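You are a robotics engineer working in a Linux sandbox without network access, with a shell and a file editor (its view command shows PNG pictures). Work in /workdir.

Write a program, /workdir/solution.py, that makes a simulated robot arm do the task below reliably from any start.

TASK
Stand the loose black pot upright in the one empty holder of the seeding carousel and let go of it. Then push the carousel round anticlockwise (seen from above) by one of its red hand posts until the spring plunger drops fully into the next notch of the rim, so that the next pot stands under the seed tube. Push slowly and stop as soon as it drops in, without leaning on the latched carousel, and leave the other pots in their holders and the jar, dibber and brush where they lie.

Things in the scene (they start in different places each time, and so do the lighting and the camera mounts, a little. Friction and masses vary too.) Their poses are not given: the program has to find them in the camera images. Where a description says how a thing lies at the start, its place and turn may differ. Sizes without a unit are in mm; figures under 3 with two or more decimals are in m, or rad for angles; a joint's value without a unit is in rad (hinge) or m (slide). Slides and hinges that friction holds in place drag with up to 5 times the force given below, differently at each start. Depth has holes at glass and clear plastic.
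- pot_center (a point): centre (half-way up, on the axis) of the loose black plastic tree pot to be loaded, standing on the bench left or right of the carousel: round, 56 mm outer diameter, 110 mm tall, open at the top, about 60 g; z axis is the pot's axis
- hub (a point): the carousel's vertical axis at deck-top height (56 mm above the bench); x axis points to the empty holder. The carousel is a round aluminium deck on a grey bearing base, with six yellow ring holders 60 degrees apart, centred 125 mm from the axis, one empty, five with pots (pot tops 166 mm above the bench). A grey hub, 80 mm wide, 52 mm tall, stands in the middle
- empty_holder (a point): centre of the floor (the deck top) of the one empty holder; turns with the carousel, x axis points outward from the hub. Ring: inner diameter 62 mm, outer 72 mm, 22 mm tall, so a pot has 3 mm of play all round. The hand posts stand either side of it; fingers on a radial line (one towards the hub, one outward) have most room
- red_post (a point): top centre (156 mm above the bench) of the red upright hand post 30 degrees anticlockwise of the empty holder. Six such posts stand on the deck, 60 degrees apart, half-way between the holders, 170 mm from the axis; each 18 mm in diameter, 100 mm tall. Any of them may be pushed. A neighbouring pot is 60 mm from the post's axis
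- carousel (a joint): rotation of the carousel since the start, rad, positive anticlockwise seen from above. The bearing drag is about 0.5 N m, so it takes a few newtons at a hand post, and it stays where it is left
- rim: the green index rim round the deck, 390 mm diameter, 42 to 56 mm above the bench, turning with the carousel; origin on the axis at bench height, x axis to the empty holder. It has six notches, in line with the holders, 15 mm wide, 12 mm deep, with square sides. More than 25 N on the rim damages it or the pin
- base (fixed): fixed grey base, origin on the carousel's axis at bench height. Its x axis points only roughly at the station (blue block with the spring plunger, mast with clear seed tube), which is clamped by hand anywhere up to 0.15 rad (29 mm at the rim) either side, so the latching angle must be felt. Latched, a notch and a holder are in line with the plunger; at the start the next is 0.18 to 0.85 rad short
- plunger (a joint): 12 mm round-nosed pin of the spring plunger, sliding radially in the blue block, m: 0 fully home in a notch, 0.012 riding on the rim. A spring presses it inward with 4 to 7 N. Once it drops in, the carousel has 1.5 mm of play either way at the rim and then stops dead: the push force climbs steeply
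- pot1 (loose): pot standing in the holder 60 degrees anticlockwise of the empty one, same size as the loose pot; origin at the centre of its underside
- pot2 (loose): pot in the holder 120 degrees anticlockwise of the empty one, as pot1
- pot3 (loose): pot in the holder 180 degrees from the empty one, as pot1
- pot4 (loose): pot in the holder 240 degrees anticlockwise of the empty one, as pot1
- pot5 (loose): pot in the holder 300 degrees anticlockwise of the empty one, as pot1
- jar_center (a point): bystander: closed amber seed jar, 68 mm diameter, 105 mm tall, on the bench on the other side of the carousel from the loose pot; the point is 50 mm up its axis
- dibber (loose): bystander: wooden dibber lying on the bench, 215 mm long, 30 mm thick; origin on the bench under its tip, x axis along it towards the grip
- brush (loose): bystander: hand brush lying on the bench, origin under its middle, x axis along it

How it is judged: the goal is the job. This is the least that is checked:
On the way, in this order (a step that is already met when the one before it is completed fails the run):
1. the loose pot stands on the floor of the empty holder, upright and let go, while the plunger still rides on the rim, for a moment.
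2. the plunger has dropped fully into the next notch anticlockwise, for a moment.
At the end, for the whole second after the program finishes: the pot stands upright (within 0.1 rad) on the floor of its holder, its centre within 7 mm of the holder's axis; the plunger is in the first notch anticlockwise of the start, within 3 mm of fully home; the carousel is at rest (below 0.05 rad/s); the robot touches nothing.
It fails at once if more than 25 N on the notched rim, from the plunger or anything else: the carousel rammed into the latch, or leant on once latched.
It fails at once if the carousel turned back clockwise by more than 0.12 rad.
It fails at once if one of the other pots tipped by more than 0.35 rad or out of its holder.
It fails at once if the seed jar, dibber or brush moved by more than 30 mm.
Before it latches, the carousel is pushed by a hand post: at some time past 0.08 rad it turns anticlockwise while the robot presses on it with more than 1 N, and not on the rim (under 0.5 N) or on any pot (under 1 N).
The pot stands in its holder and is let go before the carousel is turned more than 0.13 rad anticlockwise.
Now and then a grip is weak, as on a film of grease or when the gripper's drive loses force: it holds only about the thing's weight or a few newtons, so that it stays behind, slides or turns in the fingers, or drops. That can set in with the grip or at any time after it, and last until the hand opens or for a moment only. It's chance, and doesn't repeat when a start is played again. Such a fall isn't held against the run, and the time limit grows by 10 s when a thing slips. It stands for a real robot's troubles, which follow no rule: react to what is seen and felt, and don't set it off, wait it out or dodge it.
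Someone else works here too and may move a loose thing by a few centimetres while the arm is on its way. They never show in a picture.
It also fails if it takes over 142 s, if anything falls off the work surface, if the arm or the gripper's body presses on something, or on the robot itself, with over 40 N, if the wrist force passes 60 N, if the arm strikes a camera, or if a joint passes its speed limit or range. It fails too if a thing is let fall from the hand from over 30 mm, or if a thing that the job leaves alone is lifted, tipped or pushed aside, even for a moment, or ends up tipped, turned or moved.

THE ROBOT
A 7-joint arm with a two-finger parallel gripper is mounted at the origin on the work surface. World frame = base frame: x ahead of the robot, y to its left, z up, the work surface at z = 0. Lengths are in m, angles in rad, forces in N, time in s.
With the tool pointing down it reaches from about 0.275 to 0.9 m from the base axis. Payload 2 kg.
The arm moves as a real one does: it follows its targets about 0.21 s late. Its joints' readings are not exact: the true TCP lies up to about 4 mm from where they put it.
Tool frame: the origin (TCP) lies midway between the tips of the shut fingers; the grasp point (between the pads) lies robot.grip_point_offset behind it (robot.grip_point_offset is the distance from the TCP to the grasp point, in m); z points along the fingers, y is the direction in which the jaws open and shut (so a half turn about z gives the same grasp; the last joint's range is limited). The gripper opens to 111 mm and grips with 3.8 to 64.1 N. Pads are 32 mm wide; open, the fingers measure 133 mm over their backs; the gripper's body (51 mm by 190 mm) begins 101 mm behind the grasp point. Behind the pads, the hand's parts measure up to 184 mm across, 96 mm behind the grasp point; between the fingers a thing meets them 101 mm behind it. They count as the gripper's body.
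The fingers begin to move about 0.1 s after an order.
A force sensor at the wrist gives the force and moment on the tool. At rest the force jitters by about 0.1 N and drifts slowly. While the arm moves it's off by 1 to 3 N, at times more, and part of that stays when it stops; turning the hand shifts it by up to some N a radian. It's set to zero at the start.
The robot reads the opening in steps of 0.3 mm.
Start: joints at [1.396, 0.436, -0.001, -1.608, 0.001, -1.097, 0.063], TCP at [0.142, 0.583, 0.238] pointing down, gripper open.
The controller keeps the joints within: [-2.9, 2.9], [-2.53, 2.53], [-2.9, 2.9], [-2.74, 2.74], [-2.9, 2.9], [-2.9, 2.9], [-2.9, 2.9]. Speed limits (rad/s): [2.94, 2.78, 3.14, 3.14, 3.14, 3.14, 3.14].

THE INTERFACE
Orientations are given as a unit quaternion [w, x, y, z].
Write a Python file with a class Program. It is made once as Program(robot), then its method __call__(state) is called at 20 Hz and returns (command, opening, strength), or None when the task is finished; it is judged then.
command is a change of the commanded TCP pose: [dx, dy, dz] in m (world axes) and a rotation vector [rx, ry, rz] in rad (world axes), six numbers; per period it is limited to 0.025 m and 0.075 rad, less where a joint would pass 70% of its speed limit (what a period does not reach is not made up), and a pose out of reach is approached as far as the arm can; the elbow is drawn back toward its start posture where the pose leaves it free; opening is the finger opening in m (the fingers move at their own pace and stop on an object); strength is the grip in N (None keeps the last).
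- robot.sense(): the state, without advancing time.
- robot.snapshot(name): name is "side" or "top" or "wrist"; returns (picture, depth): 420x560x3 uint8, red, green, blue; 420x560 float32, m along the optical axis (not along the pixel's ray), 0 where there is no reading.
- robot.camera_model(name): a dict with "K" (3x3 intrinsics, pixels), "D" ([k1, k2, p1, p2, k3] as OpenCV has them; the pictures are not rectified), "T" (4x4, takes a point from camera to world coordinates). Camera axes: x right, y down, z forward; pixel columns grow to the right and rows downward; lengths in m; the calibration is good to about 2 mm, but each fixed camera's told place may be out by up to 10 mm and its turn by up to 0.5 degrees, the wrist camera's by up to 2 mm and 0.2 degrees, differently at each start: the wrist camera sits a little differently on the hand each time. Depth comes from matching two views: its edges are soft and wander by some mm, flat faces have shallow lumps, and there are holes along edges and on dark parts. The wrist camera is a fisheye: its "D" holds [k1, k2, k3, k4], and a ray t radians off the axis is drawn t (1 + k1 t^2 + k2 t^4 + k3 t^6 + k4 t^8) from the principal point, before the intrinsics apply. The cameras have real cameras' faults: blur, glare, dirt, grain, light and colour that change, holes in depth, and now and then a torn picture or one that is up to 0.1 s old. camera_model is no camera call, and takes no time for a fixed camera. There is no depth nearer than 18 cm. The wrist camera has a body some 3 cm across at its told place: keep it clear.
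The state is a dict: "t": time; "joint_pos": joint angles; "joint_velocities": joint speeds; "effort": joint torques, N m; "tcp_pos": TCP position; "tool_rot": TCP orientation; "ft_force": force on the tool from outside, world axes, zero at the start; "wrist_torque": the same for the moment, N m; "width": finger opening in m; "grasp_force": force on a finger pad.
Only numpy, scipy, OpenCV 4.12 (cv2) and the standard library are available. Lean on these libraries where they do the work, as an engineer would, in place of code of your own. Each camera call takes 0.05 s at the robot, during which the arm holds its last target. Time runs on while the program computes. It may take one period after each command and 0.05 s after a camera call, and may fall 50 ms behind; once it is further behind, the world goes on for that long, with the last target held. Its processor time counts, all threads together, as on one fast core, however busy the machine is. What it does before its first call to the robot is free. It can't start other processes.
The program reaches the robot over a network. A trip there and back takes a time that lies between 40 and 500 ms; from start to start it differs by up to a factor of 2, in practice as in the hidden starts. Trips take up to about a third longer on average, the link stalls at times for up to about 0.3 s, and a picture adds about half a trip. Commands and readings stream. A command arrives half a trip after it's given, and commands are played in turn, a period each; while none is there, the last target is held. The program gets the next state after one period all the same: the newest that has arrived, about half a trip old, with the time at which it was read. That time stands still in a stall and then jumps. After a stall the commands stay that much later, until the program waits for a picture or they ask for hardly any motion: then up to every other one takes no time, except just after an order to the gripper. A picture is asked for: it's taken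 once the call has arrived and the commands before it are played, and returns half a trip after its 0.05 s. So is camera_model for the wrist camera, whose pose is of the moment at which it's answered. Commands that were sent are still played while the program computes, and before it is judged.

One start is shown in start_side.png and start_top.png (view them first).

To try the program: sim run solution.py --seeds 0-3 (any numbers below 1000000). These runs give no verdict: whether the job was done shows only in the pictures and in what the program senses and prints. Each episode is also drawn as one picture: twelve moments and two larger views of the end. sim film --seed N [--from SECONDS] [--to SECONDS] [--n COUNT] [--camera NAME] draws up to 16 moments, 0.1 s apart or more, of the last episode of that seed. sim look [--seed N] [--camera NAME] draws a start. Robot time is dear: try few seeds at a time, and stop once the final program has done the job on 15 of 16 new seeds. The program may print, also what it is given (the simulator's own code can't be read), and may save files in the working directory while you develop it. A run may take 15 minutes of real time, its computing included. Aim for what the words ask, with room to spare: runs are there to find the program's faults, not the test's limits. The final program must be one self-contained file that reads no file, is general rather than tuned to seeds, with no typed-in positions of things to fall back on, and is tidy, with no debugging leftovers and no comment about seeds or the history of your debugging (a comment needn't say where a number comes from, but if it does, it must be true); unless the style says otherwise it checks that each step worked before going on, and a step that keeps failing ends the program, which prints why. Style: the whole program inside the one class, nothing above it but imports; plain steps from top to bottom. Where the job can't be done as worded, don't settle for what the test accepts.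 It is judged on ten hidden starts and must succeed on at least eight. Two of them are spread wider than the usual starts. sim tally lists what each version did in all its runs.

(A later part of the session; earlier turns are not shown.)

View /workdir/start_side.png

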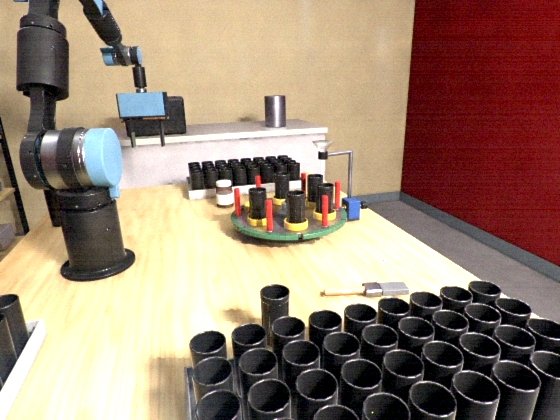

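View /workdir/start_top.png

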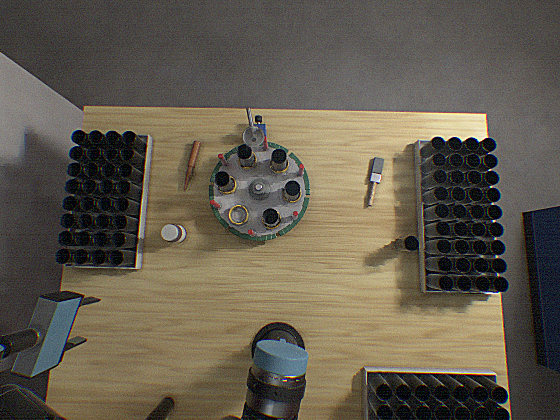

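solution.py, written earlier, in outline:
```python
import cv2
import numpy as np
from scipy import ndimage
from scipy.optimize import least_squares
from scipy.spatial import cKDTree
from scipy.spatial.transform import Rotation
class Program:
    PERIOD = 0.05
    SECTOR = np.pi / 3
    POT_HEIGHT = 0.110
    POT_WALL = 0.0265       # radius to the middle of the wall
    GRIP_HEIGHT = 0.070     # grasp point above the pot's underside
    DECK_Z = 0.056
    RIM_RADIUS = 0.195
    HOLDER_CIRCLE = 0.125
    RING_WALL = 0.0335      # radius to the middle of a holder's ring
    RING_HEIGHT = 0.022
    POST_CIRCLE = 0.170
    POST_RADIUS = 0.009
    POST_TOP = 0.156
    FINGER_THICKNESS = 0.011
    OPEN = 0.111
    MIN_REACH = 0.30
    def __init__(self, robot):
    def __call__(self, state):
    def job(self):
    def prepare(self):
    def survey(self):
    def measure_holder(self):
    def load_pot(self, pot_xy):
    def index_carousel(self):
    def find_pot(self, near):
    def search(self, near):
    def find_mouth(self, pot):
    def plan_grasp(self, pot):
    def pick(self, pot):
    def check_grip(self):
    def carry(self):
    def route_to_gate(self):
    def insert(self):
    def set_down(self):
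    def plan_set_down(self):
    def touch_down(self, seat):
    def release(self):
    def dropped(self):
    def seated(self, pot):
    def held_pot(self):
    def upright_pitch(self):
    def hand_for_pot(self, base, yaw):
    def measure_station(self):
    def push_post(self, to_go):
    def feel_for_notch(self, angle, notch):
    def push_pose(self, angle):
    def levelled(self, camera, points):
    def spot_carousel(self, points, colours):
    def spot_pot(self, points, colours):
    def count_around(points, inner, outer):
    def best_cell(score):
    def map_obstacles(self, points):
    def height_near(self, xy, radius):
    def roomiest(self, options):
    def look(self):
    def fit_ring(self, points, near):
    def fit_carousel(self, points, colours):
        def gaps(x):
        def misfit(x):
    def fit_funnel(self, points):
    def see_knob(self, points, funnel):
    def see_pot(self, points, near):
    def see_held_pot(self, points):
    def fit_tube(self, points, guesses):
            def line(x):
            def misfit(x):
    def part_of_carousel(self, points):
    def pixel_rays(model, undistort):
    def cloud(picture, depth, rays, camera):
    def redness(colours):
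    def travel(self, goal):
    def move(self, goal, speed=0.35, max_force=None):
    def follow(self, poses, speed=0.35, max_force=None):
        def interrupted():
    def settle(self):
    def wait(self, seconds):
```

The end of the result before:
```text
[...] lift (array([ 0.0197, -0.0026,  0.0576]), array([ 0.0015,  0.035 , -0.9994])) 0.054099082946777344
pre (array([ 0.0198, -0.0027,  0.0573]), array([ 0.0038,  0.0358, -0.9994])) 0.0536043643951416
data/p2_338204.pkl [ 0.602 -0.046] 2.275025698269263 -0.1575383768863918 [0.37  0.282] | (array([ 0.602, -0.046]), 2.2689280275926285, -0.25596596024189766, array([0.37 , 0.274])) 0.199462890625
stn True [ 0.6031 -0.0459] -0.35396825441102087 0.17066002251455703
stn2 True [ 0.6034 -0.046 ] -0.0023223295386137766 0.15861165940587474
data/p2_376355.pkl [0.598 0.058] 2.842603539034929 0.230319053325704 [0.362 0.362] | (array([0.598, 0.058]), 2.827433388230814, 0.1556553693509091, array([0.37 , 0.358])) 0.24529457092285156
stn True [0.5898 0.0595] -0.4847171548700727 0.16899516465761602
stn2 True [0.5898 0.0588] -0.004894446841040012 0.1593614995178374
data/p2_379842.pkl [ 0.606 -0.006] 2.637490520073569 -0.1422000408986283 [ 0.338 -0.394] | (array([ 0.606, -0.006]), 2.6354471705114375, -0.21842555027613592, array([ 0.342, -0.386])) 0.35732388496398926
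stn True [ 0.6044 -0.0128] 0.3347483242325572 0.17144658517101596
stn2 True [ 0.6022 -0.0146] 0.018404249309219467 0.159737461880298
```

```bash
cd /workdir; cat solution.py devtail.py > dev.py; sim run dev.py --seeds 0-3
```

```text
seed 0: ran (26.32 s, 0.78 s of it while the program computed)
  peaks (forces smoothed over 0.04 s; joint_speed as a share of its limit): {'wrist_N': 0.76, 'joint_speed': 0.34}
  printed:
    0.0 survey [0.086 0.614]  hub [ 0.618 -0.106] ph 1.934 stn -0.376
    8.6 measure_holder  | dF 3.6 w 0.1110 g 0.0 hub [ 0.6053 -0.1048] ph 1.956 stn -0.376 holder [0.5594 0.0113 0.0584]
    Stopped: the pot is nowhere to be seen.
    qmax [1.63 0.55 0.32 2.01 0.15 1.39 1.42] min|q6| 0.88
    /workdir/data/r_364867.pkl
seed 1: ran (63.73 s, 0.49 s of it while the program computed)
  peaks (forces smoothed over 0.04 s; joint_speed as a share of its limit): {'wrist_N': 30.87, 'joint_speed': 0.31}
  printed:
    0.0 survey [ 0.366 -0.454]  hub [ 0.57  -0.058] ph 3.083 stn 0.433
    6.2 measure_holder  | dF 4.3 w 0.1110 g 0.0 hub [ 0.5682 -0.0617] ph 3.091 stn 0.433 holder [ 0.4427 -0.0555  0.056 ]
    10.2 find_pot [ 0.3632 -0.4518  0.0001] [-0.0032 -0.0073  1.    ] | dF 3.8 w 0.1110 g 0.0 off 0.4046
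    17.7 check_grip True | dF 0.9 w 0.0558 g 20.0 held [0.0002 0.0011 0.0517] [-0.0054 -0.0332 -0.9994]
    17.7 pick True | dF 1.8 w 0.0558 g 20.0
    23.5 check_grip True | dF 2.2 w 0.0558 g 20.0 held [0.0001 0.0019 0.0522] [-0.0047 -0.0475 -0.9989]
    24.9 carry True | dF 3.2 w 0.0558 g 20.0
    26.4 check_grip True | dF 2.3 w 0.0558 g 20.0 held [0.0007 0.0007 0.0515] [-0.0138 -0.0282 -0.9995]
    32.8 insert  | dF 34.0 w 0.0900 g 0.0
    34.5 find_pot [ 0.4415 -0.0554  0.0567] [-0.0048 -0.0109  0.9999] | dF 2.0 w 0.1110 g 0.0 off 0.0016
    38.7 measure_station [0.4717 0.17  ] | dF 3.9 w 0.1110 g 0.0 hub [ 0.5657 -0.0617] ph 3.089 stn 0.419
    56.9 feel_for_notch 4.110273313320665 | dF 13.6 w 0.0006 g 2.5
    58.5 push_post  | dF 13.5 w 0.0006 g 0.0
    62.2 measure_station [0.003  0.1584] | dF 3.9 w 0.1110 g 0.0 hub [ 0.5653 -0.0616] ph 3.560 stn 0.421
    Done: the pot is in its holder and the carousel is latched.
    qmax [1.4  0.63 0.36 2.45 0.15 1.44 2.11] min|q6| 0.4
    /workdir/data/r_342414.pkl
seed 2: ran (63.73 s, 0.28 s of it while the program computed)
  peaks (forces smoothed over 0.04 s; joint_speed as a share of its limit): {'wrist_N': 18.22, 'joint_speed': 0.24}; upsets: ['pot was moved 19 mm at 8.2 s']
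  printed:
    0.0 survey [0.582 0.386]  hub [ 0.598 -0.102] ph 2.087 stn -0.499
    6.2 measure_holder  | dF 3.6 w 0.1110 g 0.0 hub [ 0.5878 -0.1024] ph 2.086 stn -0.499 holder [0.5256 0.0057 0.0551]
    10.3 find_pot [ 0.5913  0.3652 -0.0001] [-0.0157  0.0022  0.9999] | dF 2.5 w 0.1110 g 0.0 off 0.3654
    18.0 check_grip True | dF 1.4 w 0.0558 g 19.8 held [0.0012 0.0009 0.0569] [-0.0132 -0.0066 -0.9999]
    18.0 pick True | dF 3.0 w 0.0558 g 19.8
    23.0 check_grip True | dF 2.2 w 0.0558 g 19.8 held [0.0015 0.0007 0.057 ] [-0.0162 -0.0007 -0.9999]
    24.5 carry True | dF 2.1 w 0.0558 g 19.8
    26.1 check_grip True | dF 3.0 w 0.0558 g 19.8 held [0.0009 0.0009 0.0571] [-0.0097 -0.005  -0.9999]
    33.5 insert  | dF 18.9 w 0.0900 g 0.0
    35.4 find_pot [0.5253 0.0066 0.0558] [-0.0175 -0.0028  0.9998] | dF 2.6 w 0.1110 g 0.0 off 0.0014
    39.7 measure_station [0.5234 0.1718] | dF 3.6 w 0.1110 g 0.0 hub [ 0.5853 -0.1002] ph 2.081 stn -0.537
    56.5 feel_for_notch 3.1319288033291963 | dF 11.4 w 0.0006 g 1.0
    58.1 push_post  | dF 11.4 w 0.0006 g 0.0
    62.2 measure_station [0.0025 0.1613] | dF 3.5 w 0.1110 g 0.0 hub [ 0.5852 -0.0999] ph 2.601 stn -0.538
    Done: the pot is in its holder and the carousel is latched.
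    qmax [1.4  0.77 0.33 2.14 0.14 1.45 0.72] min|q6| 0.6
    /workdir/data/r_357350.pkl
seed 3: ran (63.68 s, 0.31 s of it while the program computed)
  peaks (forces smoothed over 0.04 s; joint_speed as a share of its limit): {'wrist_N': 16.32, 'joint_speed': 0.29}; upsets: ['pot was moved 25 mm at 7.4 s']
  printed:
    0.0 survey [0.562 0.286]  hub [ 0.578 -0.134] ph 2.717 stn -0.021
    6.0 measure_holder  | dF 4.0 w 0.1110 g 0.0 hub [ 0.5708 -0.1358] ph 2.715 stn -0.021 holder [ 0.4564 -0.0832  0.057 ]
    9.7 find_pot [0.5415 0.301  0.0019] [ 0.0006 -0.0109  0.9999] | dF 3.8 w 0.1110 g 0.0 off 0.3928
    16.8 check_grip True | dF 1.6 w 0.0555 g 20.0 held [0.0004 0.0024 0.0577] [-0.0064 -0.0306 -0.9995]
    16.8 pick True | dF 2.1 w 0.0555 g 20.0
    22.2 check_grip True | dF 2.7 w 0.0555 g 20.0 held [0.0003 0.0021 0.0575] [-0.0054 -0.0257 -0.9997]
    23.7 carry True | dF 2.6 w 0.0555 g 20.0
    25.1 check_grip True | dF 1.9 w 0.0555 g 20.0 held [0.0004 0.0017 0.0575] [-0.0055 -0.0214 -0.9998]
    32.2 insert  | dF 15.9 w 0.0900 g 0.0
    33.8 find_pot [ 0.4549 -0.0825  0.0575] [ 0.0008 -0.0131  0.9999] | dF 2.2 w 0.1110 g 0.0 off 0.0015
    37.8 measure_station [0.3953 0.1715] | dF 4.3 w 0.1110 g 0.0 hub [ 0.5686 -0.1324] ph 2.702 stn -0.044
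    57.0 feel_for_notch 3.670333064343276 | dF 15.1 w 0.0006 g 2.4
    58.5 push_post  | dF 15.2 w 0.0006 g 0.0
    62.2 measure_station [0.0057 0.1586] | dF 3.7 w 0.1110 g 0.0 hub [ 0.5683 -0.1362] ph 3.122 stn -0.013
    Done: the pot is in its holder and the carousel is latched.
    qmax [1.4  0.67 0.39 2.38 0.13 1.46 1.36] min|q6| 0.45
    /workdir/data/r_369914.pkl
seed 0 drawn, picture: /workdir/pics/film_12_0.png
seed 1 drawn, picture: /workdir/pics/film_12_1.png
seed 2 drawn, picture: /workdir/pics/film_12_2.png
seed 3 drawn, picture: /workdir/pics/film_12_3.png
4 run
```

View /workdir/pics/film_12_1.png

```bash
cd /workdir; cat > v4.py <<'E'
import pickle,numpy as np,cv2
from solution import Program
np.set_printoptions(precision=1,suppress=True,linewidth=200,legacy='1.25')
for f,a,b in(('342414',26.4,32.3),('369914',27.5,31.5),('342414',13,17.7)):
    L=np.array(pickle.load(open(f'data/r_{f}.pkl','rb'))['log']);L=L[(L[:,0]>a)&(L[:,0]<b)][::3]
    print(np.c_[L[:,0],L[:,3]*1e3,L[:,6:9]*1e3,L[:,9:12],L[:,12]*1e3,L[:,13]])
D=pickle.load(open('data/r_364867.pkl','rb'));s=Program(None);im,z=D['snaps'][0][1];m=D['top'];rays=s.pixel_rays(m,cv2.undistortPoints)
p,c=s.cloud(im,z,rays,m['T']);p,c=s.cloud(im,z,rays,s.levelled(m['T'],p));H=np.zeros(z.shape);H[z>0]=p[:,2]
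h=cv2.applyColorMap(np.clip((H+.02)/.22*255,0,255).astype(np.uint8),cv2.COLORMAP_TURBO);h[z==0]=255
cv2.imwrite('m.png',cv2.resize(np.hstack([im[...,::-1],h]),None,fx=1.7,fy=1.7))
E
python3 v4.py
```

View /workdir/m.png

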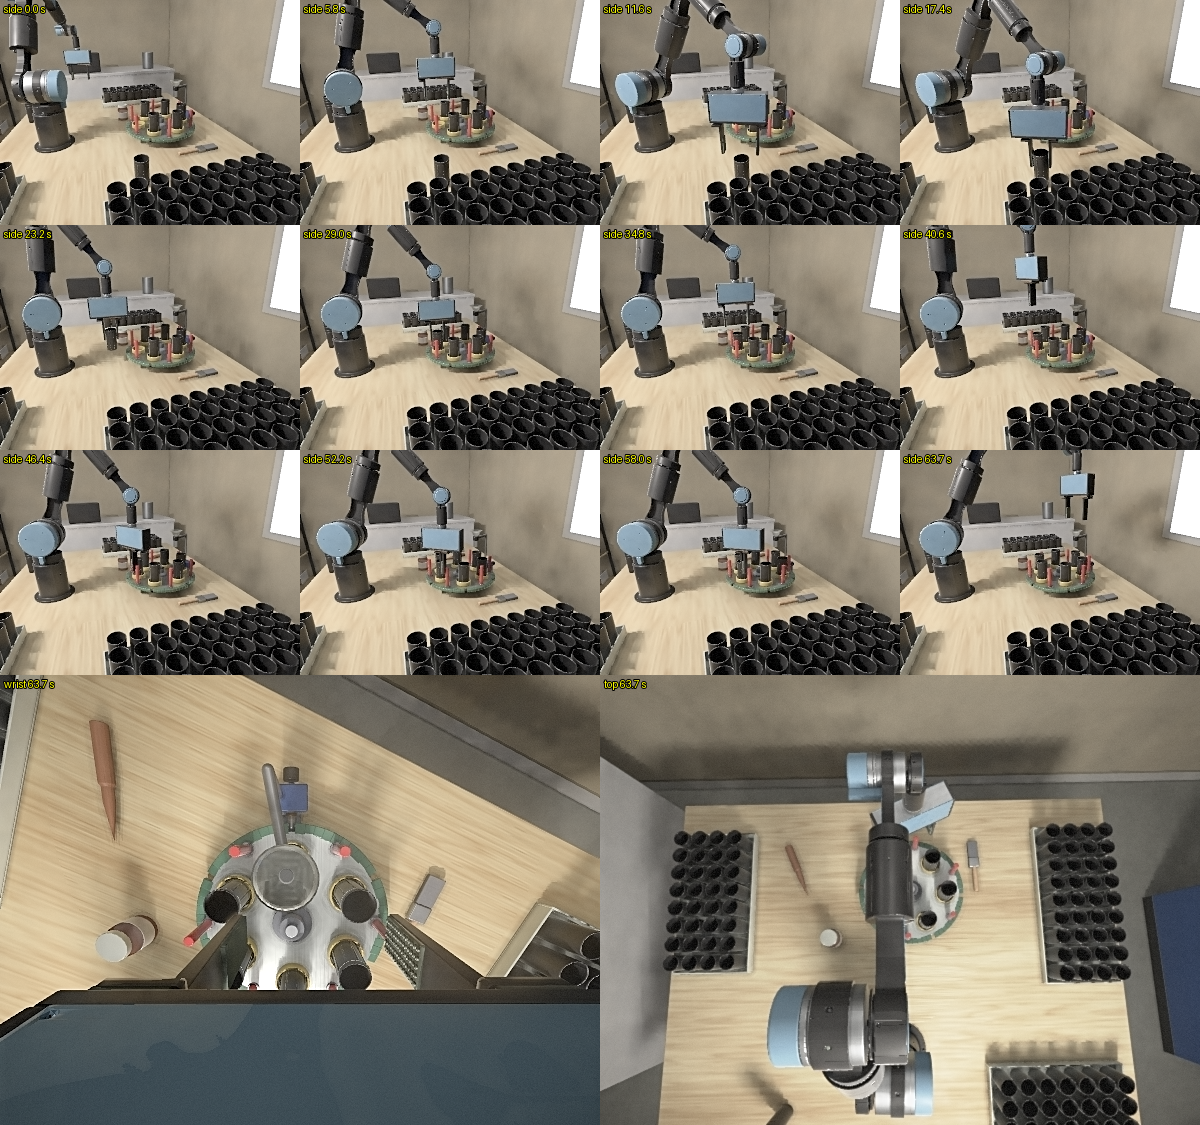

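```text
[[ 26.5 147.6 440.8 -55.4 148.2   0.4   0.2  -0.9  55.8  20. ]
 [ 26.6 144.6 440.8 -55.4 148.2   0.3   0.3  -0.8  55.8  20. ]
 [ 26.8 140.5 440.8 -55.4 148.2   0.3   0.4  -0.9  55.8  20. ]
 [ 26.9 136.9 440.8 -55.4 148.2   0.3   0.3  -0.7  55.8  20. ]
 [ 27.1 135.6 440.9 -55.4 147.7   0.1   0.2  -0.6  55.8  20. ]
 [ 27.2 135.2 442.  -55.7 145.1   0.2   0.6  -0.2  55.8  20. ]
 [ 27.4 134.4 441.6 -55.9 141.2   0.1   0.7  -0.3  55.8  20. ]
 [ 27.5 133.  441.7 -56.1 137.7   0.3   0.   -0.5  55.8  20. ]
 [ 27.7 131.3 441.9 -56.2 136.    0.2   0.1  -0.4  55.8  20. ]
 [ 27.8 129.4 442.1 -56.2 135.6   0.3   0.3  -0.2  55.8  20. ]
 [ 28.  127.7 442.1 -56.2 134.7   0.3   0.5  -0.5  55.8  20. ]
 [ 28.1 126.2 442.1 -56.2 133.4   0.8   0.5  -0.3  55.8  20. ]
 [ 28.3 125.1 442.  -56.2 131.6   0.7  -0.2  -0.5  55.8  20. ]
 [ 28.4 124.6 442.  -56.2 129.8   0.4  -0.2  -0.7  55.8  20. ]
 [ 28.6 124.6 442.  -56.2 128.1   0.3  -0.   -0.4  55.8  20. ]
 [ 28.7 124.6 442.  -56.2 126.7  -0.1   0.2  -0.7  55.8  20. ]
 [ 28.9 124.6 442.  -56.2 125.4   0.4   0.2  -0.6  55.8  20. ]
 [ 29.  124.6 442.  -56.2 124.8   0.5   0.4  -0.9  55.8  20. ]
 [ 29.2 122.8 442.  -56.2 124.6   0.4   0.6  -0.6  55.8  20. ]
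 [ 29.3 118.4 442.1 -56.2 124.6   0.4   0.4  -0.9  55.8  20. ]
 [ 29.5 113.6 442.1 -56.2 124.6   0.5   0.5  -0.8  55.8  20. ]
 [ 29.6 110.8 442.1 -56.2 124.5   0.8   0.3  -0.7  55.8  20. ]
 [ 29.8 110.6 442.2 -56.2 123.   -0.1   0.4  -0.8  55.8  20. ]
 [ 29.9 110.6 442.1 -56.3 119.7   0.5  -0.1  -0.2  55.8  20. ]
 [ 30.1 110.6 441.9 -56.2 114.6   0.1   0.5  -0.8  55.8  20. ]
 [ 30.2 110.6 442.5 -56.3 112.9  -2.7   2.9  28.7  55.5  20. ]
 [ 30.4 110.6 442.5 -56.4 112.7  -5.3   2.8  31.7  55.5  20. ]
 [ 30.5 110.6 442.5 -56.4 112.4  -4.9   2.2  29.7  55.5  20. ]
 [ 30.7 110.6 442.5 -56.4 112.3  -4.7   2.2  30.3  55.5  20. ]
 [ 30.8 110.6 442.5 -56.4 112.3  -4.7   1.7  30.5  55.5  20. ]
 [ 31.  110.6 442.5 -56.4 112.3  -4.7   1.6  30.5  55.5  20. ]
 [ 31.1 110.6 442.5 -56.4 112.3  -4.8   1.7  30.3  55.5  20. ]
 [ 31.3 110.6 442.5 -56.4 112.3  -4.8   1.3  30.6  55.5  20. ]
 [ 31.4 110.6 442.5 -56.4 112.3  -4.7   1.3  30.5  55.5  20. ]
 [ 31.6 110.6 443.1 -56.2 111.7   1.1   0.4   0.6  61.8   0. ]
 [ 31.7 112.3 442.1 -56.2 110.2  -0.1   0.3   0.2  88.2   0. ]
 [ 31.9 120.9 442.1 -56.2 110.1  -0.1   0.4   0.   90.    0. ]
 [ 32.  135.4 442.1 -56.2 110.1  -0.1   0.5  -0.   90.    0. ]
 [ 32.2 153.1 441.8 -56.2 110.2  -0.1   0.4   0.   90.    0. ]]
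[[ 27.5 131.5 454.4 -82.8 132.3  -0.3  -0.2  -1.6  55.5  20. ]
 [ 27.7 131.3 454.4 -82.8 131.7  -0.1  -0.5  -1.1  55.5  20. ]
 [ 27.9 128.5 454.4 -82.7 131.6  -0.1  -0.5  -1.1  55.5  20. ]
 [ 28.  123.6 454.4 -82.6 131.5  -0.1  -0.5  -1.1  55.5  20. ]
 [ 28.2 119.2 454.4 -82.6 131.4  -0.   -0.6  -1.1  55.5  20. ]
 [ 28.3 117.5 454.6 -82.7 130.5  -0.1  -0.2  -0.9  55.5  20. ]
 [ 28.4 117.5 454.6 -82.8 127.4   0.5   0.4  -1.   55.5  20. ]
 [ 28.6 117.5 454.3 -83.1 122.5   0.3  -0.4  -1.4  55.5  20. ]
 [ 28.7 117.5 454.2 -82.9 119.2   0.   -0.1  -1.   55.5  20. ]
 [ 28.9 117.5 454.3 -82.9 117.8   0.3   0.2  -0.9  55.5  20. ]
 [ 29.  117.5 454.5 -82.8 117.7   0.2  -0.   -0.7  55.5  20. ]
 [ 29.2 117.4 454.5 -82.8 117.6  -0.1   0.1  -0.9  55.5  20. ]
 [ 29.4 117.2 454.5 -82.7 117.6   0.2  -0.   -0.8  55.5  20. ]
 [ 29.5 117.  454.4 -82.7 117.6   0.1   0.   -0.7  55.5  20. ]
 [ 29.7 116.7 454.4 -82.7 117.5   0.2   0.   -0.9  55.5  20. ]
 [ 29.8 116.4 454.4 -82.7 117.3   0.1   0.1  -0.7  55.5  20. ]
 [ 29.9 116.  454.4 -82.6 117.1   0.3   0.1  -0.5  55.5  20. ]
 [ 30.1 115.5 454.4 -82.6 116.9   0.3   0.1  -0.4  55.5  20. ]
 [ 30.2 115.1 454.4 -82.7 116.7   0.1   0.   -0.4  55.5  20. ]
 [ 30.4 114.5 454.4 -82.8 116.3   0.1  -0.3  -0.8  55.5  20. ]
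 [ 30.6 114.4 454.4 -82.9 116.1  -0.1  -0.1   5.1  55.5  20. ]
 [ 30.7 114.4 454.5 -82.9 116.   -0.7   0.3  11.1  55.5  20. ]
 [ 30.9 114.4 454.6 -82.9 115.9  -1.1   0.8  14.9  55.5  20. ]
 [ 31.  114.4 455.  -83.  115.1   0.    0.1  -0.6  67.5   0. ]
 [ 31.2 116.1 454.3 -82.9 114.2   0.2  -0.2  -0.2  88.8   0. ]
 [ 31.3 124.8 454.3 -82.9 114.2   0.3  -0.1  -0.3  90.    0. ]
 [ 31.4 139.2 454.3 -82.8 114.2   0.4  -0.3  -0.3  90.    0. ]]
[[  13.    73.6  363.  -452.2  105.7   -0.3    0.     1.   111.     0. ]
 [  13.2   67.8  363.  -452.2   98.3   -0.     1.     0.8  111.     0. ]
 [  13.3   63.2  363.  -452.2   90.     0.8    0.4    0.   111.     0. ]
 [  13.5   60.1  363.  -452.2   82.4   -0.5   -0.3    0.3  111.     0. ]
 [  13.6   58.7  363.  -452.2   75.4    0.3   -0.2   -0.2  111.     0. ]
 [  13.8   58.6  363.  -452.2   69.3    0.1   -0.2   -0.   111.     0. ]
 [  13.9   58.6  363.  -452.2   64.7   -0.1    0.4   -0.2  111.     0. ]
 [  14.1   58.6  363.  -452.2   61.3    0.2    0.3    0.1  111.     0. ]
 [  14.2   58.6  363.  -452.2   59.3    0.1    0.2    0.5  111.     0. ]
 [  14.4   58.6  363.  -452.3   58.9   -0.1    0.3    0.3  111.     0. ]
 [  14.5   58.6  363.  -452.3   58.7   -0.1    0.3    0.   111.     0. ]
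 [  14.7   58.6  363.  -452.2   58.5    0.1    0.3   -0.1  111.     0. ]
 [  14.8   58.6  362.9 -452.2   58.3    0.1    0.3    0.1  111.     0. ]
 [  15.    58.6  362.9 -452.1   58.2    0.1    0.3    0.2   93.     0. ]
 [  15.1   58.6  362.9 -452.2   58.    -0.2   -0.1    1.7   55.8   20. ]
 [  15.3   58.6  362.9 -452.1   58.1   -0.3    0.3   -0.6   55.8   20. ]
 [  15.4   58.6  362.9 -452.1   58.3   -0.1   -0.    -0.3   55.8   20. ]
 [  15.6   59.5  363.  -452.2   58.5   -0.1    0.    -0.7   55.8   20. ]
 [  15.7   63.5  363.  -452.2   58.5   -0.     0.1   -0.8   55.8   20. ]
 [  15.9   69.6  363.  -452.2   58.5   -0.1   -0.    -0.8   55.8   20. ]
 [  16.    75.7  363.  -452.2   58.6   -0.2    0.1   -0.7   55.8   20. ]
 [  16.2   79.8  363.1 -452.4   59.3   -0.4    0.2   -0.8   55.8   20. ]
 [  16.3   80.6  362.4 -451.6   62.3    0.     0.3   -0.7   55.8   20. ]
 [  16.5   80.6  362.8 -452.    68.2   -0.5   -0.1   -1.3   55.8   20. ]
 [  16.6   80.6  363.1 -452.3   74.3    0.1    0.4   -0.8   55.8   20. ]
 [  16.8   80.6  363.1 -452.4   78.6   -0.1    0.2   -0.9   55.8   20. ]
 [  16.9   80.6  363.1 -452.3   80.     0.1    0.1   -0.7   55.8   20. ]]
```

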